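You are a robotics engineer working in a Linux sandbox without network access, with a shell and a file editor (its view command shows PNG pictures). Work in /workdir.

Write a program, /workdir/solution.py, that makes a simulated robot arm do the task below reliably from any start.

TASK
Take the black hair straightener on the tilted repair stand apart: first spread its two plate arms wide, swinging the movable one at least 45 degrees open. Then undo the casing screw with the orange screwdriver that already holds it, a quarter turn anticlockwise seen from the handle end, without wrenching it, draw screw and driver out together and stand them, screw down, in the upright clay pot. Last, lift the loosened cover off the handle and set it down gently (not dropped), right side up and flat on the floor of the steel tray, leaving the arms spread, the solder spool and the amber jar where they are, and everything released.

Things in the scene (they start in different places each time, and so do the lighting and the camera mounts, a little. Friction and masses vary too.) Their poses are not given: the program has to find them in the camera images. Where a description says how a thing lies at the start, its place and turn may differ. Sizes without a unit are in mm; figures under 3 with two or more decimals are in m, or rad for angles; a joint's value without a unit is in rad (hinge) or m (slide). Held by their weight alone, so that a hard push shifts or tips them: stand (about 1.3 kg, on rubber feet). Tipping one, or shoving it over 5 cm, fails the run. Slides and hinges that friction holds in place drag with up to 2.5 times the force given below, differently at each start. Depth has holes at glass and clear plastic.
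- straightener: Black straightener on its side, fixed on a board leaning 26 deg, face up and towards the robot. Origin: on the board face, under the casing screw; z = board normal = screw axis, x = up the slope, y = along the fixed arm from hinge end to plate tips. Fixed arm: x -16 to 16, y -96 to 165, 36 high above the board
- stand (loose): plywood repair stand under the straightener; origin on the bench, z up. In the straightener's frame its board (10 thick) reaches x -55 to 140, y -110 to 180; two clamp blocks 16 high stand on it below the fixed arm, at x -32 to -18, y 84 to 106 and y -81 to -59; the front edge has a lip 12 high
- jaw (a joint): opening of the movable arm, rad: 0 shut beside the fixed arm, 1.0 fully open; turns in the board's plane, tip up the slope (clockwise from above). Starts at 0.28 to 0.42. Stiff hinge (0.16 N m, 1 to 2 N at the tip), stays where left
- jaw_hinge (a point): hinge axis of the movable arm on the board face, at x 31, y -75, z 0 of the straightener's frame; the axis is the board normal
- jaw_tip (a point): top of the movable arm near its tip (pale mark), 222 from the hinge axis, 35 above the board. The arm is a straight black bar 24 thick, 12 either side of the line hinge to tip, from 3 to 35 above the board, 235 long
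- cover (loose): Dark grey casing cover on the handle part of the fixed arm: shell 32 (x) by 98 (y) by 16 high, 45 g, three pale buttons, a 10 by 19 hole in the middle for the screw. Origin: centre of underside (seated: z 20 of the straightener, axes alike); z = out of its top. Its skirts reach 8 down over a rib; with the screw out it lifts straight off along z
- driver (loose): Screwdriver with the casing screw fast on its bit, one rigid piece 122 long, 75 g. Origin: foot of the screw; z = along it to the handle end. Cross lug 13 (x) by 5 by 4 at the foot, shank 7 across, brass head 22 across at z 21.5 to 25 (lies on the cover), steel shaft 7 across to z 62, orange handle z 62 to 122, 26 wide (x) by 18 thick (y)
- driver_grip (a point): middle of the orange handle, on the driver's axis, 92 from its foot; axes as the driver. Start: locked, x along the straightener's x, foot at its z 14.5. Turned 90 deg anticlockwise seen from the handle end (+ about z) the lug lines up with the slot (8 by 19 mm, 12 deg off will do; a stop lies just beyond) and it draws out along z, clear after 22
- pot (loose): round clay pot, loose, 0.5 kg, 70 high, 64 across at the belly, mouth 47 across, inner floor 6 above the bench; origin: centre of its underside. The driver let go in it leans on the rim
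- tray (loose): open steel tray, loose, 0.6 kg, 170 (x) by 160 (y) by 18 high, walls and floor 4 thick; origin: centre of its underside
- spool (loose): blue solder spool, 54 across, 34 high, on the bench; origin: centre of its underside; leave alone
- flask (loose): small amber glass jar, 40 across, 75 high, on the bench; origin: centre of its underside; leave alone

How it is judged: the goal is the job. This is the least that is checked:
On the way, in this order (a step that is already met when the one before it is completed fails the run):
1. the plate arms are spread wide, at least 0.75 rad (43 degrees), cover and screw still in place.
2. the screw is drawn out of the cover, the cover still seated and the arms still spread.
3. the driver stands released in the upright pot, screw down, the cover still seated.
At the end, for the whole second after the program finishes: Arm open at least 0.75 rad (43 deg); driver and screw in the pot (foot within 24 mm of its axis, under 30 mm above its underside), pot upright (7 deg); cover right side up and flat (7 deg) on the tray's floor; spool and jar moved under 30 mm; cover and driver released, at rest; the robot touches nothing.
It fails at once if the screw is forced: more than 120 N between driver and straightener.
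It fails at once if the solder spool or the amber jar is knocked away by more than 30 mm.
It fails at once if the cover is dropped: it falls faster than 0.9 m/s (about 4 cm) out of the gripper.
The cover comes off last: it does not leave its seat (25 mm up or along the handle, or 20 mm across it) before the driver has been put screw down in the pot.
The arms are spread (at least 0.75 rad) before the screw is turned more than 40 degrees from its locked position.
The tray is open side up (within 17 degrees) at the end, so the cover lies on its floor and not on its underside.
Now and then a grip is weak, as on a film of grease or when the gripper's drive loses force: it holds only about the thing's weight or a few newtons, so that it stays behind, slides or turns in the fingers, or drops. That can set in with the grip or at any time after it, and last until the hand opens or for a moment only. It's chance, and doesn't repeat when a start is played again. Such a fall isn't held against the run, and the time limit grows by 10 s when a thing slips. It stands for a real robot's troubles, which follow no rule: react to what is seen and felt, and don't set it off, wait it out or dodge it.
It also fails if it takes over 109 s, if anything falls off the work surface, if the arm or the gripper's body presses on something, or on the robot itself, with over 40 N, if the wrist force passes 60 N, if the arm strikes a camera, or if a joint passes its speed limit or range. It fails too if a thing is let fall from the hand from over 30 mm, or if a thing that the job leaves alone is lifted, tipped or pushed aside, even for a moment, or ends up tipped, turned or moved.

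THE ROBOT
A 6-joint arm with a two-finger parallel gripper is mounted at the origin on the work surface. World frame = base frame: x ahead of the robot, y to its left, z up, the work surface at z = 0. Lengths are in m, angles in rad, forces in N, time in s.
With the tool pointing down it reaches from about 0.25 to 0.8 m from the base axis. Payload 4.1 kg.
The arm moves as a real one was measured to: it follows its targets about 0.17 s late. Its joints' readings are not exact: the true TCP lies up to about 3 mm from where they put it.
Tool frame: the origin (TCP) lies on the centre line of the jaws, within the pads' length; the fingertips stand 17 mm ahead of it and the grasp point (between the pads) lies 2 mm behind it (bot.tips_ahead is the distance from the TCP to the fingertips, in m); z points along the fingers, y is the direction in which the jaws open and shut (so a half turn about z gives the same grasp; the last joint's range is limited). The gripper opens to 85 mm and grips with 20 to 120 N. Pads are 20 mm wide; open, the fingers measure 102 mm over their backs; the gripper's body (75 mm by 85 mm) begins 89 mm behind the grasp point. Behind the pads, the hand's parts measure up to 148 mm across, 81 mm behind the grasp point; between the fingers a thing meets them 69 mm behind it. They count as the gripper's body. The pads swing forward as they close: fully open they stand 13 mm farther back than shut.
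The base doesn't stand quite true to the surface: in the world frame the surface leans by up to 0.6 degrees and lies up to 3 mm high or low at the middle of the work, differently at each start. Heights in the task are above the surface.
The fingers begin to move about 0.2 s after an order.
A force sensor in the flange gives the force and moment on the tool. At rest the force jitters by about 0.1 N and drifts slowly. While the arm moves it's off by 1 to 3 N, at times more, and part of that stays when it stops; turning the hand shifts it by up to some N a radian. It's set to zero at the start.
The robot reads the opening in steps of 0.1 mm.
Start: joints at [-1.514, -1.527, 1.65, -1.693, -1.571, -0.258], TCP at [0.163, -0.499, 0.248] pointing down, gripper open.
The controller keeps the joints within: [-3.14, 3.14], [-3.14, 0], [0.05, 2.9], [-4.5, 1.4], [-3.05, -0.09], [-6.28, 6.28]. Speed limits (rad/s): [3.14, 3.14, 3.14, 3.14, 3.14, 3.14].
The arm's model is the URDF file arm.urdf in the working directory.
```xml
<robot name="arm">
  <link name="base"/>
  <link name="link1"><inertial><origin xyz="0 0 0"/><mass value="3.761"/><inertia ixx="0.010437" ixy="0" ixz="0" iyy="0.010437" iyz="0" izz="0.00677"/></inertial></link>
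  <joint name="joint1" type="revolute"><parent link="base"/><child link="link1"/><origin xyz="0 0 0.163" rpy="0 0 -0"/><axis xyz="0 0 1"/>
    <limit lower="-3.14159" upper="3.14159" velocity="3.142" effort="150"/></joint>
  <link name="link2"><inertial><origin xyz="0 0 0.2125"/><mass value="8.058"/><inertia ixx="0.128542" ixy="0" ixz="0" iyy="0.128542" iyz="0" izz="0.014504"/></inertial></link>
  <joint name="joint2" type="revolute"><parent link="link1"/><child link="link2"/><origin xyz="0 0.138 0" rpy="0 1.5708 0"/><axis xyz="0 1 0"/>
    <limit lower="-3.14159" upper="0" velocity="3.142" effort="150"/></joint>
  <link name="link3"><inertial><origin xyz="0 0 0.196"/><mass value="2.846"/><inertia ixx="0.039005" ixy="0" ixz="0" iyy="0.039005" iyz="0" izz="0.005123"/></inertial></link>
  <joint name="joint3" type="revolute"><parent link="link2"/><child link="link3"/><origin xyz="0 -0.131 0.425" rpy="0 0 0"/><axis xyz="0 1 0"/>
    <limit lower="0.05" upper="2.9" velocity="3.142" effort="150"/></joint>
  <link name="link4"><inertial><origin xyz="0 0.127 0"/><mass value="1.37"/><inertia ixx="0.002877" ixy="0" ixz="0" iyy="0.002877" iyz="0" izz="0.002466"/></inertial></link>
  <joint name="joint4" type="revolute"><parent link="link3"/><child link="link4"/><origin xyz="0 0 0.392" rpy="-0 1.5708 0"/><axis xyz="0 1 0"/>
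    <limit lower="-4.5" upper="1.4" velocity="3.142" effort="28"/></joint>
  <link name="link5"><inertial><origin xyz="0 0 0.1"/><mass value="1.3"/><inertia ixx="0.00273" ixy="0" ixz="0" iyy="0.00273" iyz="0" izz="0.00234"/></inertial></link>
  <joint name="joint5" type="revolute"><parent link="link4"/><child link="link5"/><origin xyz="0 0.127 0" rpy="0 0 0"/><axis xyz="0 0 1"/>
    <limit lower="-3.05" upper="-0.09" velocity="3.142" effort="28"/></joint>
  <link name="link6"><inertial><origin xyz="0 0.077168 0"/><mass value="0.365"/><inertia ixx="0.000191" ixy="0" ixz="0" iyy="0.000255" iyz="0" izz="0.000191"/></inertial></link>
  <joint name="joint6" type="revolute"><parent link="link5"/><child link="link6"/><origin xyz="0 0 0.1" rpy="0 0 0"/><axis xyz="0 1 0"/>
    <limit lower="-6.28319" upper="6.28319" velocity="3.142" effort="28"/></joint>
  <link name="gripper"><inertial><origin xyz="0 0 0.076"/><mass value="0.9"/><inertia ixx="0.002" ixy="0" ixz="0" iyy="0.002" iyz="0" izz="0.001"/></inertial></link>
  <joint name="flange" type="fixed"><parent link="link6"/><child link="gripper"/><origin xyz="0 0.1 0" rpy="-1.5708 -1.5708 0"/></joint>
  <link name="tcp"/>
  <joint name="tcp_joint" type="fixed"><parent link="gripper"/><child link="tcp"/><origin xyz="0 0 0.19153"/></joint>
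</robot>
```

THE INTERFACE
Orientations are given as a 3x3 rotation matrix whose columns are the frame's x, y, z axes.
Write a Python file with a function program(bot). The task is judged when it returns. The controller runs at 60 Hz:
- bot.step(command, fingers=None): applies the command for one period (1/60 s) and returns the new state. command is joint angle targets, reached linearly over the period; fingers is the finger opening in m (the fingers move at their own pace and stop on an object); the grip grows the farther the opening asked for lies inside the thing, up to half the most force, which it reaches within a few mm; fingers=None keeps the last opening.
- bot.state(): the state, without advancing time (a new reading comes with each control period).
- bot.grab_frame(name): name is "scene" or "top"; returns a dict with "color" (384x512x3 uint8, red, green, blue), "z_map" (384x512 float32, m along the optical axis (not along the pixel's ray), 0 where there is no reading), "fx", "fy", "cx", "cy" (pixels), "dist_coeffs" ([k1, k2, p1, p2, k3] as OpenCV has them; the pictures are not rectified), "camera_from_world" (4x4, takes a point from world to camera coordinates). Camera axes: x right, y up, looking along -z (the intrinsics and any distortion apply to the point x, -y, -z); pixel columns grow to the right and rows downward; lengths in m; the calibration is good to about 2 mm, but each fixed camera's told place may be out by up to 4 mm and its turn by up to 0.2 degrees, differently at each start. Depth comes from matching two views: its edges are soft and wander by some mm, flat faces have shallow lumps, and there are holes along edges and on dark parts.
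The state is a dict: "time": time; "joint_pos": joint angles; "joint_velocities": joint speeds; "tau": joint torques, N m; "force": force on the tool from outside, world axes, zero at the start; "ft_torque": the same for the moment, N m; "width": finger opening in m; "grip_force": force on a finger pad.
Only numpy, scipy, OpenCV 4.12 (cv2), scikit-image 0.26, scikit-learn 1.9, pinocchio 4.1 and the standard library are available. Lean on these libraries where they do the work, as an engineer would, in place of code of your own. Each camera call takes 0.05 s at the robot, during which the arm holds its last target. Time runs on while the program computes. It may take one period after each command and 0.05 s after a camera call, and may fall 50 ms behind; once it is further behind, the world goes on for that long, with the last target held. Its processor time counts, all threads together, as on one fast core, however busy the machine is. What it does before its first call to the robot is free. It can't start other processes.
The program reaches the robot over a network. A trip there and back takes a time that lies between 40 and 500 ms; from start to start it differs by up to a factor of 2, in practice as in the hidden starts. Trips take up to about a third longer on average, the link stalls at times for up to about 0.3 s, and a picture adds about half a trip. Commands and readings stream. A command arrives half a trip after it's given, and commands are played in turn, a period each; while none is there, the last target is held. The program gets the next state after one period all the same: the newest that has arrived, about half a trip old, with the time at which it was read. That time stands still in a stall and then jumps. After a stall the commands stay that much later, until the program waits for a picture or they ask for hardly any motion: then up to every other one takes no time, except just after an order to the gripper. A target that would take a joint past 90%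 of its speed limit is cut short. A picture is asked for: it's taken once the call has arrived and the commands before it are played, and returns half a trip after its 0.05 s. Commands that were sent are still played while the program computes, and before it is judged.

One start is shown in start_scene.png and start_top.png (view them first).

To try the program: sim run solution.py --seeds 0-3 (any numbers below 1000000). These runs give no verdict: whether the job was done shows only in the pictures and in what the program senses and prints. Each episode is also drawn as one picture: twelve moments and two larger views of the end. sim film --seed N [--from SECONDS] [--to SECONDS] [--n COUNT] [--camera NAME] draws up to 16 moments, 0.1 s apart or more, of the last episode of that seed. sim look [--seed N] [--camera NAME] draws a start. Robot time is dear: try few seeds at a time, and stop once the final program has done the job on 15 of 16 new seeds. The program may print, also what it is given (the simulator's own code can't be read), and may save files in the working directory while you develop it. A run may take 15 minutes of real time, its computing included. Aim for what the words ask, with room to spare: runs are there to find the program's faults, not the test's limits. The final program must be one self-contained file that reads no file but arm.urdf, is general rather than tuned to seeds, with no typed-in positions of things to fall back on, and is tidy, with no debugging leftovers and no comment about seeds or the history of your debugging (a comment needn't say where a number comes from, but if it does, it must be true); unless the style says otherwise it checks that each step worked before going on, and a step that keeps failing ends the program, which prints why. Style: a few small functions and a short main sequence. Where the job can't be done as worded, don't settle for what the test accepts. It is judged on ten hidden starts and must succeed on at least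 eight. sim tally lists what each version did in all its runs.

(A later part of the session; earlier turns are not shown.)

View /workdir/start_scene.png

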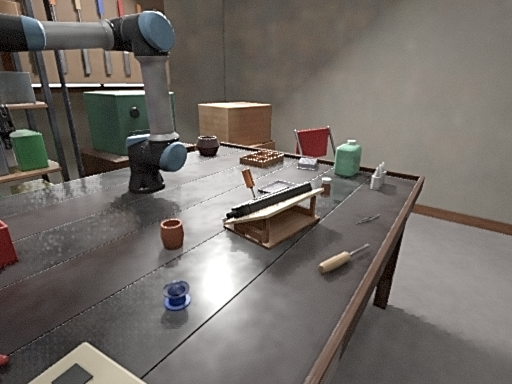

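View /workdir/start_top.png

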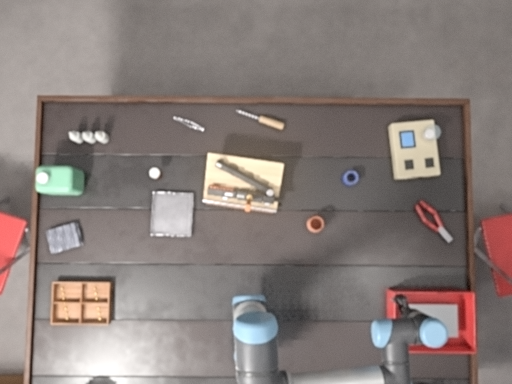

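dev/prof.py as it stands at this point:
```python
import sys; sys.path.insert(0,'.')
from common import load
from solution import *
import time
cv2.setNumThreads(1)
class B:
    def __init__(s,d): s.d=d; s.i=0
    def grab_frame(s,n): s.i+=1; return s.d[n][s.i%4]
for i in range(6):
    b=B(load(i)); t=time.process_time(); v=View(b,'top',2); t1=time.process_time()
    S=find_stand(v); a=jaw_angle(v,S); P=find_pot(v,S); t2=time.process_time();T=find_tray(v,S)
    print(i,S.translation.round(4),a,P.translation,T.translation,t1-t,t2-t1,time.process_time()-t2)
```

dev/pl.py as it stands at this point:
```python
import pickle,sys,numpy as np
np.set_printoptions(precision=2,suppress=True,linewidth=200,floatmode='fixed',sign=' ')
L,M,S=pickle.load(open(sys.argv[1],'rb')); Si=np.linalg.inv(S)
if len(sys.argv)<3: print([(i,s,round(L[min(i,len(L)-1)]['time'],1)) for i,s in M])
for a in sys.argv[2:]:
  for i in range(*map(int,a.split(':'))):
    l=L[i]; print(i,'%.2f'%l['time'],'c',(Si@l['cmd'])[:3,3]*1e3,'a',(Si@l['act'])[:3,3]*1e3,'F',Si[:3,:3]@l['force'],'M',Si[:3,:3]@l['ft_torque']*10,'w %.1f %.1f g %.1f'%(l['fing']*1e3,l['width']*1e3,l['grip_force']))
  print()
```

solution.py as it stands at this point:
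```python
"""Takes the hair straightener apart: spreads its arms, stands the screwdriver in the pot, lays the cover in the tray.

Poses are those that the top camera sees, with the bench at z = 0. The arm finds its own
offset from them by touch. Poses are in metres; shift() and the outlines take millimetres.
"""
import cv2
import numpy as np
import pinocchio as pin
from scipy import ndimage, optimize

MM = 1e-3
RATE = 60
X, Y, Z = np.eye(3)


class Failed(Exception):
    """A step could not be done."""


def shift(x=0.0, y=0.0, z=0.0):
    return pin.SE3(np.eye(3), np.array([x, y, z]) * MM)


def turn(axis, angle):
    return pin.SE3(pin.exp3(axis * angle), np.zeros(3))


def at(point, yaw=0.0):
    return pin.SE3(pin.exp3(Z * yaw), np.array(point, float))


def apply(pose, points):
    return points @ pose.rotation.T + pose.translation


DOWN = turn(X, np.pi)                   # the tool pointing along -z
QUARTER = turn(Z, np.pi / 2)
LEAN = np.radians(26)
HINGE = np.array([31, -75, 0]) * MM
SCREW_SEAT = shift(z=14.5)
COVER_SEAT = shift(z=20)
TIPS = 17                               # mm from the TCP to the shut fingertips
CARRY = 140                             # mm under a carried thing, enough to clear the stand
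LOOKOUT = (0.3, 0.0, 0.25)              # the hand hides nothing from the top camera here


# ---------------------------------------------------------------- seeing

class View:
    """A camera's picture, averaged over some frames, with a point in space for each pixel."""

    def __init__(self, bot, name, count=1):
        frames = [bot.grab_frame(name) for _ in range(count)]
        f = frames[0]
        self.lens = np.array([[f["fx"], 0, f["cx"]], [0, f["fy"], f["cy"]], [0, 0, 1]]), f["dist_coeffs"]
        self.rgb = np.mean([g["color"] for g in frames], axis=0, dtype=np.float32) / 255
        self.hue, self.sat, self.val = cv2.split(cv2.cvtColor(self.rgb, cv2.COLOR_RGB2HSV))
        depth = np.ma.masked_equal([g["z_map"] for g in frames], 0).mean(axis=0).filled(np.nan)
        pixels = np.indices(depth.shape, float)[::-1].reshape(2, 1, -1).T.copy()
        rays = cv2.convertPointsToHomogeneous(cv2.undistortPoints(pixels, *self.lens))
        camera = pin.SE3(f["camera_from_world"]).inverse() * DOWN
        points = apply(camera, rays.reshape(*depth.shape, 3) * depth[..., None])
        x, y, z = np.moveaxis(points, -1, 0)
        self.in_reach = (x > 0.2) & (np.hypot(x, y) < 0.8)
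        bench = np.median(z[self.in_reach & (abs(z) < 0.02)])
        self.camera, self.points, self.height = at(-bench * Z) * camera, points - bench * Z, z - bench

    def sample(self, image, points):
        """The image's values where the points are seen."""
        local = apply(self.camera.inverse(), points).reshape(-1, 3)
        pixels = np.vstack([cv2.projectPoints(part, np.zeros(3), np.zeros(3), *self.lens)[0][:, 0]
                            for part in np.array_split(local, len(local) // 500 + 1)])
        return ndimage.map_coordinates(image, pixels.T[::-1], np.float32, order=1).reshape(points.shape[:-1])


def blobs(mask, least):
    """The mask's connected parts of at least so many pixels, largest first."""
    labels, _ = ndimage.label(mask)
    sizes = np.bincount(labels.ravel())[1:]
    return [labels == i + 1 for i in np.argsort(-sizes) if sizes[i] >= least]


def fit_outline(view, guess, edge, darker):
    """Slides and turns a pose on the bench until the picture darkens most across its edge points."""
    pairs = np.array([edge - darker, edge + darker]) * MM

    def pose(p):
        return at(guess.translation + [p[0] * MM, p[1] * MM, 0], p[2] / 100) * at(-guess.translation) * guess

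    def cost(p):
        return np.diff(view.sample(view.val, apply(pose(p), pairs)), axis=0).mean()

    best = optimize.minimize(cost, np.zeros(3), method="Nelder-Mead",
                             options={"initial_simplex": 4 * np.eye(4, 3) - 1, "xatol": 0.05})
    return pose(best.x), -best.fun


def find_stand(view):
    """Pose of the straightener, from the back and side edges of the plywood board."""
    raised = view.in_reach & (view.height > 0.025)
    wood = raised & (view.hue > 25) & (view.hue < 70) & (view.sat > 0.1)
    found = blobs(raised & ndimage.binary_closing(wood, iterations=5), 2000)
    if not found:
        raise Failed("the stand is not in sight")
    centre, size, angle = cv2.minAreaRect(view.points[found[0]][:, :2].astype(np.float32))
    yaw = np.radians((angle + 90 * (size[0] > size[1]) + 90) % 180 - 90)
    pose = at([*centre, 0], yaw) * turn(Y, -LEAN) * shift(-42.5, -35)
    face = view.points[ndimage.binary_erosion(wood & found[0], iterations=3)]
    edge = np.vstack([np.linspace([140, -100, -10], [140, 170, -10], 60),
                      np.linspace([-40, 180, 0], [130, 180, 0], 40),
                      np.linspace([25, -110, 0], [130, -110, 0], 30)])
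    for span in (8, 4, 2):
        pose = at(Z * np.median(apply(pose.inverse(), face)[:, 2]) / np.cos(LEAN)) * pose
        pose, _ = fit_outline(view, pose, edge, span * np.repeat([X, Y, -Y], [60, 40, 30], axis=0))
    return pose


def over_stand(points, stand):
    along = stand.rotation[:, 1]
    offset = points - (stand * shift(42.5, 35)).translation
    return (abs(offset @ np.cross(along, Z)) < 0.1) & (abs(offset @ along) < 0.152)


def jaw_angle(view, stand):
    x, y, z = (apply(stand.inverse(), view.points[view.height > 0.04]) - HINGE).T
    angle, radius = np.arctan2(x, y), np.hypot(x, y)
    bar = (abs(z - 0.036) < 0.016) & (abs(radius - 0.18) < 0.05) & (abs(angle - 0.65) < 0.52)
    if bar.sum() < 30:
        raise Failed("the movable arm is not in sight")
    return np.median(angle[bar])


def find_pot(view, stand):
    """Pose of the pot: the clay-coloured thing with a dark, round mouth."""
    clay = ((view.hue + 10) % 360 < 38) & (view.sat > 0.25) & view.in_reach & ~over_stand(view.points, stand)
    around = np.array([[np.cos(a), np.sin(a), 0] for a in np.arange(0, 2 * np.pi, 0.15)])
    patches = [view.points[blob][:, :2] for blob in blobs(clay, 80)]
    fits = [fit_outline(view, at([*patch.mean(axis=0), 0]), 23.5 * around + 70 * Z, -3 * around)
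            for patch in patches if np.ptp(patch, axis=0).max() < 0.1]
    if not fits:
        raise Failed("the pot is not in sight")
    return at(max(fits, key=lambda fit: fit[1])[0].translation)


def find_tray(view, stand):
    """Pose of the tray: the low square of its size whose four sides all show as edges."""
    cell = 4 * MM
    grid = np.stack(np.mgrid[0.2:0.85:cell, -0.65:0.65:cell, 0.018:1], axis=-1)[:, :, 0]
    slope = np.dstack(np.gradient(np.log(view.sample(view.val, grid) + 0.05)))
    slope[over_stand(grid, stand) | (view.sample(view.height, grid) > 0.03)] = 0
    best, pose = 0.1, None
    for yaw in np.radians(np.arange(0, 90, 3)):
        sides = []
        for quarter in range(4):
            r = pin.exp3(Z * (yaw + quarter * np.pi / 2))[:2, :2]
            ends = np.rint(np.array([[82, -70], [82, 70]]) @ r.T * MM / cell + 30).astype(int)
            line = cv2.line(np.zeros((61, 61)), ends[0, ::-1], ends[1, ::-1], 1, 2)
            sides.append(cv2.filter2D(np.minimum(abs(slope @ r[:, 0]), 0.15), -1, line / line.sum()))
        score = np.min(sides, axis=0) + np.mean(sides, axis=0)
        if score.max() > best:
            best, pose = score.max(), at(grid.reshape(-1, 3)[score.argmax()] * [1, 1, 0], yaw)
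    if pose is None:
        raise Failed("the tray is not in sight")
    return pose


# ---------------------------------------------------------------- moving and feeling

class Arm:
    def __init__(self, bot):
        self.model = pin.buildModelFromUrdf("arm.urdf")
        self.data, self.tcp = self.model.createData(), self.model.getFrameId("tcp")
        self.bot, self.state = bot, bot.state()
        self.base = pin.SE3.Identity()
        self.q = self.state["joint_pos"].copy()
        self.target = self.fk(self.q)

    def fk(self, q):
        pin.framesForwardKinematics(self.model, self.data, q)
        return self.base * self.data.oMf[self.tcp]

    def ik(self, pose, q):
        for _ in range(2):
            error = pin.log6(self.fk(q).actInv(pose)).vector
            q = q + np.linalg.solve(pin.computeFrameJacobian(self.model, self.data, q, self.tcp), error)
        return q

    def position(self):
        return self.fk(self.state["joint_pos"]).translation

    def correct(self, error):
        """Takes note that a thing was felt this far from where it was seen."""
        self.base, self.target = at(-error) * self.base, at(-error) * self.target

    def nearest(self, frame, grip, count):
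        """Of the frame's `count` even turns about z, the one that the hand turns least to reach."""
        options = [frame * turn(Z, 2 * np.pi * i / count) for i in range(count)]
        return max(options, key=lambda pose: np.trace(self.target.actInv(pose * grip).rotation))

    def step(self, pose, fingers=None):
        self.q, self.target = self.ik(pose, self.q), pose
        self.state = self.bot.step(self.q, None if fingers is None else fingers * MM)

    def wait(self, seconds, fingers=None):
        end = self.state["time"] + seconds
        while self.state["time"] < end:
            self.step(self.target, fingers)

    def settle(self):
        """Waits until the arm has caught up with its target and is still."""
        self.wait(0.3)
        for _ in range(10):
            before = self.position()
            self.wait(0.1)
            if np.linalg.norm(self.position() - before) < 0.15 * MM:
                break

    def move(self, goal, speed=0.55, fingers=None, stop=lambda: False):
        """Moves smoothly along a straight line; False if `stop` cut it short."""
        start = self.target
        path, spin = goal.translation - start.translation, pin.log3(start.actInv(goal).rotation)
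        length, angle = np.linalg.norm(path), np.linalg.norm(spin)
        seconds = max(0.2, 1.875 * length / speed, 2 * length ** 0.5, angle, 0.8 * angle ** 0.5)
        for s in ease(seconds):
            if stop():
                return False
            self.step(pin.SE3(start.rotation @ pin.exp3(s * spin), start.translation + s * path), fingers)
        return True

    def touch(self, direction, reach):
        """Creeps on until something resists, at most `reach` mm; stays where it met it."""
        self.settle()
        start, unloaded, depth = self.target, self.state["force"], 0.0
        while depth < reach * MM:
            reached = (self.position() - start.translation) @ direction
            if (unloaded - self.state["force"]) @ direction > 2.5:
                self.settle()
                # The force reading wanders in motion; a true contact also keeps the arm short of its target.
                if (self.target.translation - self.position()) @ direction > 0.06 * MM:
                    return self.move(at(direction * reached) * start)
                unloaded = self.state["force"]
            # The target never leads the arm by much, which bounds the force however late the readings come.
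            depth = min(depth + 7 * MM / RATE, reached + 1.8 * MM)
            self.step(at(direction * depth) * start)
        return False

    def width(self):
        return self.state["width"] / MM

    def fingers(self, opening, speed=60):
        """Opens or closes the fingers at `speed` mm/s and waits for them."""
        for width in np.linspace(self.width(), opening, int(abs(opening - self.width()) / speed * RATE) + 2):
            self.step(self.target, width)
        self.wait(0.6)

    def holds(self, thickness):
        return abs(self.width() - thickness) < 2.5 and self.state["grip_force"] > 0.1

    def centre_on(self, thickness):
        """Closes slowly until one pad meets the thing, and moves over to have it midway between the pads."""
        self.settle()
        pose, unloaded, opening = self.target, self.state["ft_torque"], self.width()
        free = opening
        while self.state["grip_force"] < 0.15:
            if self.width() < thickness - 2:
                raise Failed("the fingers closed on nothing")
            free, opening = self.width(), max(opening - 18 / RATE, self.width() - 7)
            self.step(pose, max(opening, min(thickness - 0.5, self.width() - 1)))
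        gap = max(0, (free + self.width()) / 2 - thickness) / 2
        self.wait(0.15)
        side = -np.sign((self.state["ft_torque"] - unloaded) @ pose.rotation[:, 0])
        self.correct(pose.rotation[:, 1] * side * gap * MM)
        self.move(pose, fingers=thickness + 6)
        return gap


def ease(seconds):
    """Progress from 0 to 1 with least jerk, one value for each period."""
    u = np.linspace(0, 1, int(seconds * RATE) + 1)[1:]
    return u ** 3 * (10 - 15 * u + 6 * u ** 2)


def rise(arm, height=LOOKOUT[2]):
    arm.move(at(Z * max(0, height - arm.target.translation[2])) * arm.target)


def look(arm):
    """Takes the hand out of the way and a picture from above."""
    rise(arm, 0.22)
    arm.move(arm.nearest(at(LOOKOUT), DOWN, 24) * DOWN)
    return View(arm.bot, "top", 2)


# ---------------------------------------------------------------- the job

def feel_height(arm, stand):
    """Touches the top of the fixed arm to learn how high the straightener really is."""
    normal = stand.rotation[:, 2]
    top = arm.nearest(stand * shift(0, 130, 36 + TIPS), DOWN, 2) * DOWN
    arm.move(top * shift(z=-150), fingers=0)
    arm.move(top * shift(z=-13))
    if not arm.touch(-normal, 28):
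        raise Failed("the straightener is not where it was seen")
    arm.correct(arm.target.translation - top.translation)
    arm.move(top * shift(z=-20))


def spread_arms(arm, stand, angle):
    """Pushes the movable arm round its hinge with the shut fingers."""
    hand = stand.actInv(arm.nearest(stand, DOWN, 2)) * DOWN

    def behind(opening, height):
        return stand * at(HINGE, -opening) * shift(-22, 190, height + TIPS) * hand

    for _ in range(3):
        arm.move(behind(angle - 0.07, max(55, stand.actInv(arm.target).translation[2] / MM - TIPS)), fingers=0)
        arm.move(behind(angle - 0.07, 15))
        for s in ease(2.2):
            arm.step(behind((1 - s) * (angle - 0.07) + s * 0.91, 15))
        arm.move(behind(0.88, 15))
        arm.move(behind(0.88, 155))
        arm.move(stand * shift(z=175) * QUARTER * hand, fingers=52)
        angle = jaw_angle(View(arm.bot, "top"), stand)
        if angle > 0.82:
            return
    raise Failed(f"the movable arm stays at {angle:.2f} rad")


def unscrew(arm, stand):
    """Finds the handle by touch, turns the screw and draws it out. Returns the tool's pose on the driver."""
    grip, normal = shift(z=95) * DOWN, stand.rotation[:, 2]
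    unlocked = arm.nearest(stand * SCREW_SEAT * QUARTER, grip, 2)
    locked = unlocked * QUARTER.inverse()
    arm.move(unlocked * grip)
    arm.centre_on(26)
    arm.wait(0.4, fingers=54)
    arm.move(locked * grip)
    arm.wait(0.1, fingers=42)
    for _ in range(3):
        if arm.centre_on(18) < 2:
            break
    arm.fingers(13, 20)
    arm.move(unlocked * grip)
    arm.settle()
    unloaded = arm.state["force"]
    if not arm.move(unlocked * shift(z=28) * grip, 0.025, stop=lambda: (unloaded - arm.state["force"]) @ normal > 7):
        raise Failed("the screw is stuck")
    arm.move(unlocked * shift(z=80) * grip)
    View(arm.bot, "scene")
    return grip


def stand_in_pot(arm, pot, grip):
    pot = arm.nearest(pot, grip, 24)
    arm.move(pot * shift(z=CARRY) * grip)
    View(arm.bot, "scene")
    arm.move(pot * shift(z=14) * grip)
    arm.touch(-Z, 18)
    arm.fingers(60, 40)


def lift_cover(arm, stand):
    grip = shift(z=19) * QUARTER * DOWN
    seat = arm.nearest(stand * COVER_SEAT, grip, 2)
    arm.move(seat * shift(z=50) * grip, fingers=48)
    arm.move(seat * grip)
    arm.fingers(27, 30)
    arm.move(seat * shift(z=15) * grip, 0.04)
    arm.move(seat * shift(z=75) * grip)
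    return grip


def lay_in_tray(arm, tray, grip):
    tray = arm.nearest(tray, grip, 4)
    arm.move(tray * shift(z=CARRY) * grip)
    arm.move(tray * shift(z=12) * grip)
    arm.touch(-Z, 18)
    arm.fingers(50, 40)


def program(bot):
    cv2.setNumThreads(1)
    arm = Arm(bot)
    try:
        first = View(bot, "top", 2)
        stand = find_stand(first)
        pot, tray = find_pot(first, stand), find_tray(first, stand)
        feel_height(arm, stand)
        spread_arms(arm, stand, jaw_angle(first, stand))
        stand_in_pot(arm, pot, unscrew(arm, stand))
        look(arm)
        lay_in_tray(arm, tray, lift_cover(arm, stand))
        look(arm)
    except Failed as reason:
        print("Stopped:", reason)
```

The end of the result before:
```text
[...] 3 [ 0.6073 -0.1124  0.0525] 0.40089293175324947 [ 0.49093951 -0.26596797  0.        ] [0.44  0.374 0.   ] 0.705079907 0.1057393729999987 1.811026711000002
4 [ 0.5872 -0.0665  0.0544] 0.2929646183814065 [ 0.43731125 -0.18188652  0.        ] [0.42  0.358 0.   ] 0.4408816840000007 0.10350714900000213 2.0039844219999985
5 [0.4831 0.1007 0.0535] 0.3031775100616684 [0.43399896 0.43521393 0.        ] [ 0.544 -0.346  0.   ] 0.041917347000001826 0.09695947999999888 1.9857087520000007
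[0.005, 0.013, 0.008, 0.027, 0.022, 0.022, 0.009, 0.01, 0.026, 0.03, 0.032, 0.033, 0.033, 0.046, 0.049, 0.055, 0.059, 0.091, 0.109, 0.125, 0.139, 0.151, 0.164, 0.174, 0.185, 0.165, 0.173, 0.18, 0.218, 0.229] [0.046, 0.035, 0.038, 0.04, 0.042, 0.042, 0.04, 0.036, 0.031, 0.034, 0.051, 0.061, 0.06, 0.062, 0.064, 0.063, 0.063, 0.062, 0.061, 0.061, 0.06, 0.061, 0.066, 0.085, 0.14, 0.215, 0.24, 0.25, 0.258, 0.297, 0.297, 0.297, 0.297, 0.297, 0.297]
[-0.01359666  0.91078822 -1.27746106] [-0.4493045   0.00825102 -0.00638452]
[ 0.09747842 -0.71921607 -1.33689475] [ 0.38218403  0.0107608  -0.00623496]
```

```bash
cd /workdir; python3 - <<'E'
s=open('solution.py').read()
s=s.replace("side = -np.sign(","side = np.sign(").replace('["grip_force"] < 0.15','["grip_force"] < 0.2')
a=s.index("        for quarter in range(4):"); b=s.index("        score = np.min(sides")
s=s[:a]+'''        axes = pin.exp3(Z * yaw)[:2, :2].T
        for across, along in (axes, axes[::-1]):
            end, offset = np.rint(np.array([70 * along[::-1], 82 * across]) * MM / cell).astype(int)
            line = cv2.line(np.zeros((41, 41), np.float32), 20 - end, 20 + end, 1, 2)
            edges = cv2.filter2D(np.minimum(abs(slope @ across), 0.15, dtype=np.float32), -1, line / line.sum())
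            sides += [np.roll(edges, sign * offset, axis=(0, 1)) for sign in (1, -1)]
'''+s[b:]
open('solution.py','w').write(s)
import pickle,numpy as np
L,M,S=pickle.load(open('/workdir/data/log.pkl','rb'))
print(max(l['grip_force'] for l in L[:330]+L[730:1100]))
E
python3 dev/prof.py; cat > go.sh <<'E'
cat solution.py dev/wrap.py $2 > dev/run.py; sim run dev/run.py --seeds $1
E
sh go.sh 0-1
```

```text
0.0
0 [0.5871 0.039  0.0518] 0.38211541142351463 [0.48575751 0.29367584 0.        ] [ 0.524 -0.35   0.   ] 2.4160459910000007 0.13386918199999975 0.8001420279999998
1 [ 0.5897 -0.0832  0.0504] 0.4192710240581816 [ 0.52358916 -0.28699801  0.        ] [0.528 0.334 0.   ] 0.7017236749999984 0.1015707490000004 0.7470869790000005
2 [ 0.5797 -0.0531  0.0543] 0.30969492073691895 [0.44020418 0.32127295 0.        ] [ 0.6   -0.318  0.   ] 0.8460714080000002 0.09677183999999883 0.7801755959999994
3 [ 0.6073 -0.1124  0.0525] 0.40089293175324947 [ 0.49093951 -0.26596797  0.        ] [0.44  0.374 0.   ] 0.8951750109999992 0.09923575000000184 0.7081391989999979
4 [ 0.5872 -0.0665  0.0544] 0.2929646183814065 [ 0.43731125 -0.18188652  0.        ] [0.428 0.378 0.   ] 0.7017291649999997 0.0926586890000003 0.7662759640000019
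5 [0.4831 0.1007 0.0535] 0.3031775100616684 [0.43399896 0.43521393 0.        ] [ 0.544 -0.346  0.   ] 0.04881675800000096 0.12616005799999996 0.7923188079999974
seed 0: ran (31.32 s, 1.31 s of it while the program computed)
  peaks (forces smoothed over 0.04 s; joint_speed as a share of its limit): {'wrist_N': 19.32, 'joint_speed': 0.58}
  printed:
      0.0 [0-0] find_stand SE3([587.1  39.   51.1] [  0. -26. -16.])  
      0.0 [0-0] find_pot SE3([485.8 293.6   0. ] [ 0. -0.  0.])  
      0.0 [0-0] find_tray SE3([ 524. -350.    0.] [ 0. -0. 75.])  
      7.9 [204-383] touch True  w 0.0 g 10 z 103.4
      7.9 [383-383] correct None [-0.  -0.   5.2] 
      8.2 [399-399] jaw_angle 0.382  
     14.7 [789-789] jaw_angle 0.896  
     14.7 [399-789] spread_arms None  w 52.0 g 0 z 208.4
     18.6 [993-993] correct None [ 0.7 -0.   0. ] 
     23.4 [1280-1280] correct None [-0.   2.4 -0. ] 
     24.6 [1348-1348] correct None [ 0. -3.  0.] 
     26.2 [1446-1446] correct None [-0.   0.5 -0. ] 
    Stopped: the screw is stuck
    tag 81000 base [ 1.5746 -0.3741 -4.9832]
seed 1: ran (28.89 s, 1.59 s of it while the program computed)
  peaks (forces smoothed over 0.04 s; joint_speed as a share of its limit): {'wrist_N': 28.28, 'joint_speed': 0.66}
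  printed:
      0.0 [0-0] find_stand SE3([589.8 -83.1  49.6] [  0. -26.  14.])  
      0.0 [0-0] find_pot SE3([ 523.7 -287.     0. ] [ 0. -0.  0.])  
      0.0 [0-0] find_tray SE3([528. 334.   0.] [ 0. -0. 81.])  
      7.8 [167-362] touch True  w 0.0 g 14 z 100.1
      7.8 [362-362] correct None [-0.   0.   3.1] 
      8.1 [378-378] jaw_angle 0.416  
     14.6 [770-770] jaw_angle 0.859  
     14.6 [378-770] spread_arms None  w 52.0 g 0 z 206.9
     18.3 [963-963] correct None [ 0. -0.  0.] 
     21.7 [1170-1170] correct None [-0.   9.9 -0. ] 
     22.7 [1230-1230] correct None [-0.   3.1 -0. ] 
     23.6 [1281-1281] correct None [-0.   3.1 -0. ] 
    Stopped: the screw is stuck
    tag 149281 base [  5.2182 -15.2069  -2.8368]
seed 0 drawn, picture: /workdir/pics/film_9_0.png
seed 1 drawn, picture: /workdir/pics/film_9_1.png
2 run
```

```bash
cd /workdir; python3 dev/pl.py data/log_81000.pkl 950:1000:6 1230:1450:6 1450:1740:10 | cut -c1-170
```

```bash
cd /workdir; python3 dev/pl.py data/log_149281.pkl 930:970:6 1130:1290:5 1290:1580:12| cut -c1-170
```

```text
950 17.97 c [  0.00  -0.00 109.50] a [   0.00    0.00  109.50] F [ -4.08 -18.74  -0.04] M [-6.28  8.89  1.90] w 28.7 35.2 g 0.0
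956 18.04 c [  0.00  -0.00 109.50] a [ -0.00   0.00 109.49] F [ -3.98 -18.46  -0.02] M [-6.21  8.77  1.86] w 27.2 33.9 g 0.0
962 18.17 c [  0.00  -0.00 109.50] a [ -0.00  -0.01 109.50] F [ -3.95 -18.26   0.06] M [-6.18  8.83  1.89] w 25.5 31.9 g 0.0
968 18.26 c [  0.00  -0.00 109.50] a [ -0.02   0.01 109.50] F [ -4.02 -18.56   0.23] M [-6.22  9.32  1.89] w 25.5 30.4 g 0.1
974 18.37 c [  0.00  -0.00 109.50] a [ -0.01   0.00 109.50] F [ -4.15 -18.70   0.27] M [-6.42  9.27  1.89] w 25.5 28.4 g 0.1
980 18.38 c [  0.00  -0.00 109.50] a [ -0.01   0.00 109.50] F [ -4.29 -18.43   0.50] M [-6.38  9.73  1.83] w 25.5 28.3 g 0.2
986 18.56 c [  0.00  -0.00 109.50] a [ -0.03   0.02 109.50] F [ -4.63 -18.61   1.31] M [-6.30 11.03  1.89] w 25.5 25.7 g 8.9
992 18.65 c [  0.00  -0.00 109.50] a [ -0.05   0.01 109.49] F [ -4.42 -18.39   0.74] M [-6.40 10.74  1.80] w 25.5 25.7 g 9.1
998 18.77 c [ -0.37  -0.00 109.50] a [ -0.76   0.01 109.51] F [ -4.55 -18.57   0.95] M [-6.36 10.60  1.82] w 32.0 25.7 g 9.1

1230 22.62 c [  0.00  -0.00 109.50] a [  0.00  -0.01 109.50] F [-7.69 -4.67 -0.00] M [-1.44 10.25  0.66] w 24.3 31.2 g 0.0
1236 22.70 c [  0.00  -0.00 109.50] a [ -0.01   0.01 109.50] F [-8.04 -4.50 -0.07] M [-1.49 10.27  0.61] w 23.1 29.9 g 0.0
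1242 22.82 c [  0.00  -0.00 109.50] a [ -0.00  -0.00 109.49] F [-8.11 -4.19 -0.14] M [-1.43 10.13  0.65] w 22.4 29.4 g 0.0
1248 22.92 c [  0.00  -0.00 109.50] a [  0.00  -0.01 109.50] F [-7.85 -4.62  0.01] M [-1.45 10.09  0.66] w 22.0 28.7 g 0.0
1254 23.02 c [  0.00  -0.00 109.50] a [  0.00  -0.00 109.50] F [-7.81 -4.48  0.10] M [-1.51 10.16  0.66] w 20.5 26.9 g 0.0
1260 23.13 c [  0.00  -0.00 109.50] a [  0.02  -0.01 109.51] F [-7.73 -4.74  0.05] M [-1.64 10.08  0.61] w 18.7 24.8 g 0.0
1266 23.22 c [  0.00  -0.00 109.50] a [  0.02  -0.03 109.51] F [-8.07 -5.08  0.30] M [-2.93 10.11  0.70] w 17.5 23.6 g 0.1
1272 23.32 c [  0.00  -0.00 109.50] a [  0.05  -0.06 109.52] F [-7.94 -5.09  0.54] M [-3.16 10.05  0.69] w 17.5 22.5 g 0.2
1278 23.43 c [  0.00  -0.00 109.50] a [  0.04  -0.06 109.52] F [-7.92 -5.15  0.54] M [-3.22 10.15  0.67] w 17.5 22.4 g 0.2
1284 23.52 c [  0.00  -1.58 109.50] a [  0.05  -2.48 109.53] F [-7.96 -5.12  0.81] M [-3.47 10.19  0.73] w 24.0 21.3 g 0.3
1290 23.62 c [  0.00  -0.01 109.50] a [  0.06  -2.52 109.54] F [-8.08 -6.18  0.84] M [-5.49 10.22  0.70] w 24.0 19.6 g 0.5
1296 23.73 c [  0.00  -0.00 109.50] a [  0.04  -2.61 109.51] F [-7.97 -7.40  1.33] M [-10.40  10.28   0.78] w 24.0 17.8 g 8.8
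1302 23.81 c [  0.00  -0.00 109.50] a [  0.06  -2.71 109.51] F [-8.17 -7.08  1.03] M [-9.72 10.69  0.82] w 24.0 17.7 g 10.0
1308 23.92 c [  0.00  -0.00 109.50] a [  0.06  -2.50 109.53] F [-8.18 -7.99  1.29] M [-12.12  11.04   0.77] w 24.0 17.7 g 10.4
1314 24.03 c [  0.00  -0.00 109.50] a [  0.02  -1.15 109.50] F [-7.99 -5.18 -0.84] M [-1.66 10.16  0.60] w 24.0 23.5 g 0.0
1320 24.06 c [  0.00  -0.00 109.50] a [  0.02  -0.87 109.50] F [-8.04 -5.19 -1.10] M [-2.07 10.17  0.58] w 24.0 23.9 g 0.1
1326 24.06 c [  0.00  -0.00 109.50] a [  0.02  -0.87 109.50] F [-8.04 -5.19 -1.10] M [-2.07 10.17  0.58] w 24.0 23.9 g 0.1
1332 24.33 c [  0.00  -0.00 109.50] a [  0.03  -0.09 109.52] F [-7.24 -6.03 -0.16] M [-3.48 10.16  0.59] w 24.0 24.0 g 0.3
1338 24.43 c [  0.00  -0.00 109.50] a [  0.03  -0.07 109.52] F [-7.12 -5.96 -0.29] M [-3.60 10.11  0.59] w 24.0 24.0 g 0.3
1344 24.50 c [  0.00  -0.00 109.50] a [  0.03  -0.06 109.52] F [-7.37 -6.12 -0.19] M [-3.52 10.15  0.55] w 24.0 24.0 g 0.3
1350 24.62 c [   0.00    2.69  109.50] a [   0.04    2.95  109.52] F [-7.10 -5.94 -0.14] M [-3.51 10.09  0.59] w 24.0 24.0 g 0.3
1356 24.72 c [   0.00    0.31  109.50] a [   0.02    2.95  109.51] F [-7.49 -5.97 -0.21] M [-3.49 10.12  0.51] w 24.0 24.0 g 0.3
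1362 24.82 c [  0.00  -0.00 109.50] a [   0.05    2.94  109.53] F [-7.58 -5.97 -0.03] M [-3.44 10.08  0.65] w 24.0 24.0 g 0.3
1368 24.91 c [  0.00  -0.00 109.50] a [   0.02    2.58  109.51] F [-7.88 -5.07 -0.37] M [-1.79  9.99  0.59] w 24.0 24.0 g 0.0
1374 25.03 c [  0.00  -0.00 109.50] a [ -0.01   1.00 109.50] F [-7.57 -5.03 -1.12] M [-1.92 10.11  0.61] w 24.0 24.0 g 0.0
1380 25.13 c [  0.00  -0.00 109.50] a [   0.01    0.33  109.50] F [-7.70 -4.82 -0.87] M [-1.65 10.15  0.61] w 24.0 24.0 g 0.0
1386 25.22 c [  0.00  -0.00 109.50] a [   0.01    0.12  109.50] F [-7.66 -4.91 -0.66] M [-1.54 10.18  0.68] w 24.0 24.0 g 0.0
1392 25.33 c [  0.00  -0.00 109.50] a [   0.00    0.03  109.50] F [-8.03 -4.71 -0.83] M [-1.62 10.19  0.64] w 24.0 24.0 g 0.0
1398 25.43 c [  0.00  -0.00 109.50] a [   0.01    0.00  109.50] F [-8.03 -4.79 -0.95] M [-1.62 10.15  0.57] w 23.4 24.0 g 0.0
1404 25.53 c [  0.00  -0.00 109.50] a [ -0.01  -0.00 109.50] F [-7.89 -4.72 -0.46] M [-1.57 10.14  0.63] w 21.6 24.0 g 0.0
1410 25.62 c [  0.00  -0.00 109.50] a [ -0.01  -0.00 109.50] F [-7.71 -4.83 -0.97] M [-1.64 10.10  0.61] w 19.8 24.0 g 0.0
1416 25.73 c [  0.00  -0.00 109.50] a [   0.01    0.00  109.51] F [-7.75 -4.90 -0.44] M [-1.64 10.16  0.60] w 18.0 24.0 g 0.0
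1422 25.78 c [  0.00  -0.00 109.50] a [  0.00  -0.00 109.50] F [-7.63 -4.54 -0.65] M [-1.60 10.17  0.56] w 17.5 23.3 g 0.0
1428 25.78 c [  0.00  -0.00 109.50] a [  0.00  -0.00 109.50] F [-7.63 -4.54 -0.65] M [-1.60 10.17  0.56] w 17.5 23.3 g 0.0
1434 26.02 c [  0.00  -0.00 109.50] a [  0.01  -0.03 109.51] F [-7.90 -5.39 -0.04] M [-3.30 10.07  0.62] w 17.5 19.2 g 0.2
1440 26.10 c [  0.00  -0.00 109.50] a [  0.01  -0.10 109.51] F [-7.95 -6.42  1.40] M [-6.88 11.95  0.73] w 17.5 18.1 g 3.2
1446 26.23 c [  0.00  -0.52 109.50] a [  0.04  -0.67 109.53] F [-8.01 -6.36  0.77] M [-6.42 11.86  0.74] w 24.0 18.1 g 3.3

1450 26.27 c [  0.00  -0.34 109.50] a [  0.03  -0.69 109.52] F [-8.56 -7.25  1.93] M [-9.50 12.86  0.84] w 24.0 17.8 g 7.3
1460 26.47 c [  0.00  -0.00 109.50] a [  0.04  -0.75 109.54] F [-8.23 -6.71  1.38] M [-8.64 12.69  0.83] w 17.0 17.7 g 9.5
1470 26.61 c [  0.00  -0.00 109.50] a [  0.04  -0.73 109.53] F [-8.20 -6.92  1.39] M [-8.55 12.74  0.80] w 13.7 17.7 g 9.5
1480 26.79 c [  0.00  -0.00 109.50] a [  0.01  -0.27 109.52] F [-7.97 -5.04 -0.77] M [-1.65 10.01  0.58] w 13.0 23.5 g 0.0
1490 26.92 c [  0.00  -0.00 109.50] a [  0.01  -0.06 109.50] F [-7.67 -5.27 -0.72] M [-1.82 10.07  0.56] w 13.0 24.0 g 0.0
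1500 27.13 c [  0.00  -0.00 109.50] a [  0.19  -0.14 109.70] F [-8.75 -6.65  4.56] M [-7.77 14.90  0.69] w 13.0 16.0 g 58.5
1510 27.30 c [  0.00  -0.00 109.50] a [  0.18  -0.14 109.70] F [-8.62 -6.50  4.42] M [-7.74 14.66  0.65] w 13.0 16.0 g 58.5
1520 27.47 c [  0.00  -0.00 109.50] a [  0.18  -0.14 109.70] F [-8.74 -6.51  4.57] M [-7.69 14.63  0.76] w 13.0 16.0 g 58.5
1530 27.62 c [  0.00  -0.00 109.50] a [  0.18  -0.14 109.70] F [-8.49 -6.55  4.53] M [-7.77 14.72  0.72] w 13.0 16.0 g 58.5
1540 27.77 c [  0.00  -0.00 109.50] a [  0.18  -0.14 109.70] F [-8.86 -6.68  4.46] M [-7.72 14.40  0.68] w 13.0 16.0 g 58.5
1550 27.96 c [  0.00  -0.00 109.50] a [  0.23  -0.07 109.71] F [-8.31 -6.53  3.27] M [-4.56 11.78  0.66] w 13.0 16.0 g 58.5
1560 28.13 c [  0.00  -0.00 109.50] a [   0.21    0.09  109.70] F [-8.70 -5.23  2.73] M [-0.41 11.17  0.57] w 13.0 16.0 g 58.5
1570 28.30 c [  0.00  -0.00 109.50] a [   0.18    0.12  109.70] F [-9.66 -7.55  3.52] M [-0.87 11.80  0.80] w 13.0 16.0 g 58.5
1580 28.42 c [  0.00  -0.00 109.50] a [   0.18    0.12  109.69] F [-10.22 -10.88   4.59] M [-1.62 12.17  1.07] w 13.0 16.0 g 58.5
1590 28.42 c [  0.00  -0.00 109.50] a [   0.18    0.12  109.69] F [-10.22 -10.88   4.59] M [-1.62 12.17  1.07] w 13.0 16.0 g 58.5
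1600 28.80 c [  0.00  -0.00 109.50] a [ -0.17   0.08 109.58] F [ -9.91 -17.18   6.82] M [-7.03 24.17  1.45] w 13.0 16.0 g 58.9
1610 28.97 c [  0.00  -0.00 109.50] a [ -0.28   0.03 109.56] F [ -9.77 -17.23   9.13] M [-9.46 29.29  1.38] w 13.0 16.0 g 59.2
1620 29.13 c [  0.00  -0.00 109.50] a [ -0.37  -0.01 109.49] F [ -8.20 -18.89   6.08] M [-9.75 26.67  1.52] w 13.0 16.0 g 58.8
1630 29.29 c [  0.00  -0.00 109.50] a [ -0.41  -0.00 109.45] F [ -8.71 -19.64   5.75] M [-9.99 26.45  1.49] w 13.0 16.0 g 58.7
1640 29.46 c [  0.00  -0.00 109.76] a [ -0.40  -0.02 109.45] F [ -8.92 -19.18   5.97] M [-10.04  26.88   1.52] w 13.0 16.0 g 58.8
1650 29.61 c [  0.00  -0.00 110.77] a [ -0.41  -0.02 109.48] F [ -8.55 -19.18   4.87] M [-10.00  26.01   1.49] w 13.0 16.0 g 58.8
1660 29.78 c [  0.00  -0.00 112.76] a [ -0.58  -0.04 109.61] F [ -7.11 -18.36  -1.55] M [-7.45 20.17  1.73] w 13.0 16.0 g 58.5
Traceback (most recent call last):
  File "/workdir/dev/pl.py", line 7, in <module>
    l=L[i]; print(i,'%.2f'%l['time'],'c',(Si@l['cmd'])[:3,3]*1e3,'a',(Si@l['act'])[:3,3]*1e3,'F',Si[:3,:3]@l['force'],'M',Si[:3,:3]@l['ft_torque']*10,'w %.1f %.1f g %.1f'%(l['fing']*1e3,l['width']*1e3,l['grip_force']))
      ~^^^
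IndexError: list index out of range
```

```text
930 17.74 c [ -0.00   0.00 109.50] a [   0.01    0.00  109.50] F [-6.66 12.55  2.36] M [ 1.16  7.67  1.69] w 26.0 31.7 g 0.0
936 17.83 c [ -0.00   0.00 109.50] a [  0.01  -0.01 109.51] F [-6.86 12.57  2.51] M [ 1.09  7.63  1.62] w 25.5 30.5 g 0.0
942 17.94 c [ -0.00   0.00 109.50] a [ -0.00  -0.00 109.50] F [-6.66 12.41  2.66] M [ 1.10  7.74  1.58] w 25.5 28.8 g 0.0
948 18.04 c [ -0.00   0.00 109.50] a [ -0.01  -0.01 109.50] F [-6.98 12.43  2.50] M [ 1.03  7.97  1.60] w 25.5 27.3 g 0.0
954 18.13 c [ -0.00   0.00 109.50] a [ -0.03  -0.02 109.50] F [-8.15 12.89  5.88] M [  1.94  12.77   1.46] w 25.2 25.8 g 5.6
960 18.24 c [ -0.00   0.00 109.50] a [ -0.04  -0.03 109.54] F [-7.40 12.64  4.47] M [  1.76  10.83   1.48] w 25.2 25.7 g 8.4
966 18.33 c [ -0.03   0.00 109.50] a [ -0.07  -0.04 109.55] F [-7.52 12.45  4.21] M [  1.78  10.75   1.56] w 32.0 25.7 g 8.4

1130 21.07 c [ -0.00   0.00 109.50] a [  0.01  -0.01 109.51] F [ 1.85  8.36  2.19] M [ 0.35  7.03  1.38] w 39.9 42.0 g 0.0
1135 21.15 c [ -0.00   0.00 109.50] a [  0.00  -0.01 109.50] F [ 1.67  8.08  1.87] M [ 0.47  7.01  1.34] w 38.4 42.0 g 0.0
1140 21.23 c [ -0.00   0.00 109.50] a [ -0.00  -0.01 109.50] F [ 1.84  8.34  1.99] M [ 0.38  6.95  1.38] w 36.9 42.0 g 0.0
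1145 21.31 c [ -0.00   0.00 109.50] a [   0.00    0.00  109.50] F [ 1.85  7.96  2.18] M [ 0.32  7.00  1.48] w 35.4 42.0 g 0.0
1150 21.41 c [ -0.00   0.00 109.50] a [  0.00  -0.01 109.51] F [ 1.85  8.10  1.81] M [ 0.38  6.91  1.38] w 33.9 40.3 g 0.0
1155 21.48 c [ -0.00   0.00 109.50] a [  0.00  -0.01 109.50] F [ 2.08  8.16  2.23] M [-0.23  6.65  1.42] w 32.4 39.1 g 0.1
1160 21.57 c [ -0.00   0.00 109.50] a [  0.02  -0.07 109.54] F [ 1.71  7.31  2.61] M [-1.23  7.02  1.40] w 31.2 37.4 g 0.2
1165 21.65 c [ -0.00   0.00 109.50] a [  0.04  -0.10 109.57] F [ 1.90  7.40  2.82] M [-2.23  6.86  1.49] w 31.2 35.9 g 0.4
1170 21.73 c [ -0.00  -9.82 109.50] a [  0.07 -10.04 109.60] F [ 1.99  6.67  3.38] M [-3.39  7.09  1.47] w 24.0 34.5 g 0.5
1175 21.81 c [ -0.00  -4.94 109.50] a [  0.11 -10.09 109.65] F [ 2.16  6.60  3.73] M [-4.22  6.95  1.49] w 24.0 33.3 g 0.7
1180 21.90 c [  0.00  -0.05 109.50] a [  0.13 -10.17 109.69] F [ 2.00  6.37  4.42] M [-6.12  7.14  1.53] w 24.0 31.5 g 1.0
1185 21.98 c [ -0.00   0.00 109.50] a [  0.13 -10.10 109.71] F [ 1.43  5.83  4.08] M [-6.81  7.14  1.44] w 24.0 31.3 g 1.1
1190 22.07 c [ -0.00   0.00 109.50] a [  0.19  -7.84 109.81] F [ 2.94  3.84  5.87] M [-12.37   7.61   1.47] w 24.0 31.3 g 2.1
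1195 22.15 c [ -0.00   0.00 109.50] a [  0.55  -4.98 110.35] F [ 1.44 -1.25 11.73] M [-30.76   9.45   1.42] w 24.0 24.3 g 5.6
1200 22.24 c [ -0.00   0.00 109.50] a [  0.56  -2.95 110.46] F [ 2.57 -1.23  8.72] M [-30.10   7.14   1.39] w 24.0 24.1 g 7.5
1205 22.31 c [ -0.00   0.00 109.50] a [  0.57  -2.06 110.39] F [ 2.45 -0.96  8.44] M [-28.65   5.84   1.42] w 24.0 24.1 g 6.7
1210 22.38 c [ -0.00   0.00 109.50] a [  0.56  -1.70 110.37] F [ 2.50 -1.17  8.52] M [-29.14   5.41   1.44] w 24.0 24.1 g 6.9
1215 22.48 c [ -0.00   0.00 109.50] a [  0.55  -1.53 110.36] F [ 2.76 -0.83  8.22] M [-29.38   5.19   1.42] w 24.0 24.1 g 6.9
1220 22.57 c [ -0.00   0.00 109.50] a [  0.56  -1.47 110.35] F [ 2.62 -0.87  8.29] M [-29.46   4.95   1.44] w 24.0 24.1 g 6.9
1225 22.66 c [ -0.00   0.00 109.50] a [  0.55  -1.46 110.35] F [ 2.73 -0.90  8.42] M [-29.51   4.98   1.48] w 24.0 24.1 g 7.0
1230 22.73 c [ -0.00  -3.06 109.50] a [  0.54  -4.53 110.35] F [ 2.47 -1.08  8.30] M [-29.52   4.89   1.45] w 24.0 24.1 g 7.0
1235 22.82 c [  0.00  -1.54 109.50] a [  0.55  -4.54 110.36] F [ 2.75 -1.09  8.48] M [-29.68   4.90   1.39] w 24.0 24.1 g 7.0
1240 22.90 c [  0.00  -0.02 109.50] a [  0.55  -4.53 110.35] F [ 2.79 -0.91  8.42] M [-29.62   4.96   1.45] w 24.0 24.1 g 7.0
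1245 22.99 c [ -0.00   0.00 109.50] a [  0.54  -4.29 110.36] F [ 2.78 -2.11  8.17] M [-33.01   4.98   1.49] w 24.0 24.1 g 7.7
1250 23.07 c [ -0.00   0.00 109.50] a [  0.53  -3.09 110.32] F [ 3.04  0.29  7.58] M [-28.33   4.06   1.47] w 24.0 24.1 g 6.9
1255 23.16 c [ -0.00   0.00 109.50] a [  0.53  -2.08 110.29] F [ 3.18 -0.87  6.93] M [-27.91   3.73   1.34] w 24.0 24.1 g 6.9
1260 23.23 c [ -0.00   0.00 109.50] a [  0.54  -1.67 110.29] F [ 3.50 -0.74  6.68] M [-28.18   3.58   1.34] w 24.0 24.1 g 6.9
1265 23.32 c [ -0.00   0.00 109.50] a [  0.54  -1.46 110.28] F [ 3.19 -0.83  6.65] M [-28.25   3.40   1.33] w 24.0 24.1 g 7.0
1270 23.41 c [ -0.00   0.00 109.50] a [  0.54  -1.38 110.28] F [ 3.31 -0.85  6.75] M [-28.40   3.27   1.29] w 24.0 24.1 g 7.0
1275 23.48 c [ -0.00   0.00 109.50] a [  0.54  -1.37 110.29] F [ 3.46 -0.76  6.88] M [-28.40   3.20   1.29] w 24.0 24.1 g 7.0
1280 23.57 c [ -0.00   0.00 109.50] a [  0.55  -1.36 110.29] F [ 3.64 -0.84  6.58] M [-28.47   3.18   1.28] w 24.0 24.1 g 7.0
1285 23.64 c [ -0.00  -2.01 109.50] a [  0.53  -4.43 110.28] F [ 3.39 -0.77  6.76] M [-28.38   3.26   1.38] w 24.0 24.1 g 7.0

1290 23.73 c [  0.00  -0.11 109.50] a [  0.53  -4.43 110.28] F [ 3.45 -0.66  6.48] M [-28.45   3.20   1.37] w 24.0 24.1 g 7.0
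1302 23.94 c [ -0.00   0.00 109.50] a [  0.52  -2.78 110.26] F [ 3.74 -0.39  5.86] M [-27.99   3.28   1.24] w 21.2 24.1 g 7.1
1314 24.13 c [ -0.00   0.00 109.50] a [  0.52  -1.51 110.25] F [ 2.89 -1.42  6.95] M [-31.70   3.13   1.03] w 17.3 23.9 g 9.2
1326 24.32 c [ -0.00   0.00 109.50] a [  0.79  -1.72 110.55] F [ 3.63 -1.93 10.05] M [-35.62   1.61   1.35] w 13.3 20.7 g 29.2
1338 24.54 c [ -0.00   0.00 109.50] a [  0.85  -1.76 110.60] F [ 3.87 -1.27  8.70] M [-35.65   0.25   2.10] w 13.0 17.1 g 56.9
1350 24.73 c [ -0.00   0.00 109.50] a [  0.54  -0.94 110.18] F [ 2.99  3.90  8.05] M [-16.74   5.17   1.69] w 13.0 15.9 g 59.3
1362 24.93 c [ -0.00   0.00 109.50] a [  0.52  -0.93 110.17] F [ 2.71  3.92  8.19] M [-16.94   5.28   1.73] w 13.0 15.9 g 59.3
1374 25.13 c [ -0.00   0.00 109.50] a [  0.53  -0.93 110.18] F [ 2.60  4.00  8.31] M [-16.96   5.25   1.73] w 13.0 15.9 g 59.3
1386 25.32 c [ -0.00   0.00 109.50] a [  0.53  -0.93 110.18] F [ 3.15  3.60  8.34] M [-16.86   5.30   1.56] w 13.0 15.9 g 59.2
1398 25.53 c [ -0.00   0.00 109.50] a [  0.50  -0.80 110.15] F [ 1.25  5.41  9.43] M [-10.20   8.43   1.36] w 13.0 15.9 g 60.1
1410 25.73 c [ -0.00   0.00 109.50] a [  0.46  -0.64 110.06] F [ 0.84  6.46  8.60] M [-6.83  7.27  1.51] w 13.0 15.9 g 61.5
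1422 25.93 c [ -0.00   0.00 109.50] a [  0.34  -0.39 110.01] F [-1.53 11.86 13.28] M [  2.57  16.31   1.41] w 13.0 15.9 g 63.0
1434 26.13 c [ -0.00   0.00 109.50] a [ -0.01  -0.48 109.96] F [-8.75 12.12 15.78] M [  0.75  29.45   1.44] w 13.0 15.9 g 64.1
1446 26.32 c [ -0.00   0.00 109.50] a [ -0.17  -0.61 109.97] F [-10.52  12.77  16.85] M [-0.58 34.52  1.39] w 13.0 15.9 g 64.9
1458 26.53 c [ -0.00   0.00 109.50] a [ -0.26  -0.69 109.89] F [-12.61   9.86  13.46] M [-6.80 31.30  1.17] w 13.0 15.9 g 64.3
1470 26.72 c [ -0.00   0.00 109.50] a [ -0.29  -0.76 109.87] F [-12.60  10.22  13.45] M [-8.69 31.92  1.23] w 13.0 15.9 g 64.3
1482 26.80 c [ -0.00   0.00 109.50] a [ -0.29  -0.78 109.88] F [-12.59   9.48  13.88] M [-8.79 31.92  1.14] w 13.0 15.9 g 64.3
1494 27.14 c [   0.00    0.00  109.67] a [ -0.30  -0.79 109.88] F [-12.58   9.78  13.05] M [-9.08 31.93  1.12] w 13.0 15.9 g 64.3
1506 27.32 c [ -0.00   0.00 110.80] a [ -0.32  -0.80 109.92] F [-12.06   9.41  10.97] M [-10.39  30.31   1.12] w 13.0 15.9 g 64.1
Traceback (most recent call last):
  File "/workdir/dev/pl.py", line 7, in <module>
    l=L[i]; print(i,'%.2f'%l['time'],'c',(Si@l['cmd'])[:3,3]*1e3,'a',(Si@l['act'])[:3,3]*1e3,'F',Si[:3,:3]@l['force'],'M',Si[:3,:3]@l['ft_torque']*10,'w %.1f %.1f g %.1f'%(l['fing']*1e3,l['width']*1e3,l['grip_force']))
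      ~^^^
IndexError: list index out of range
```

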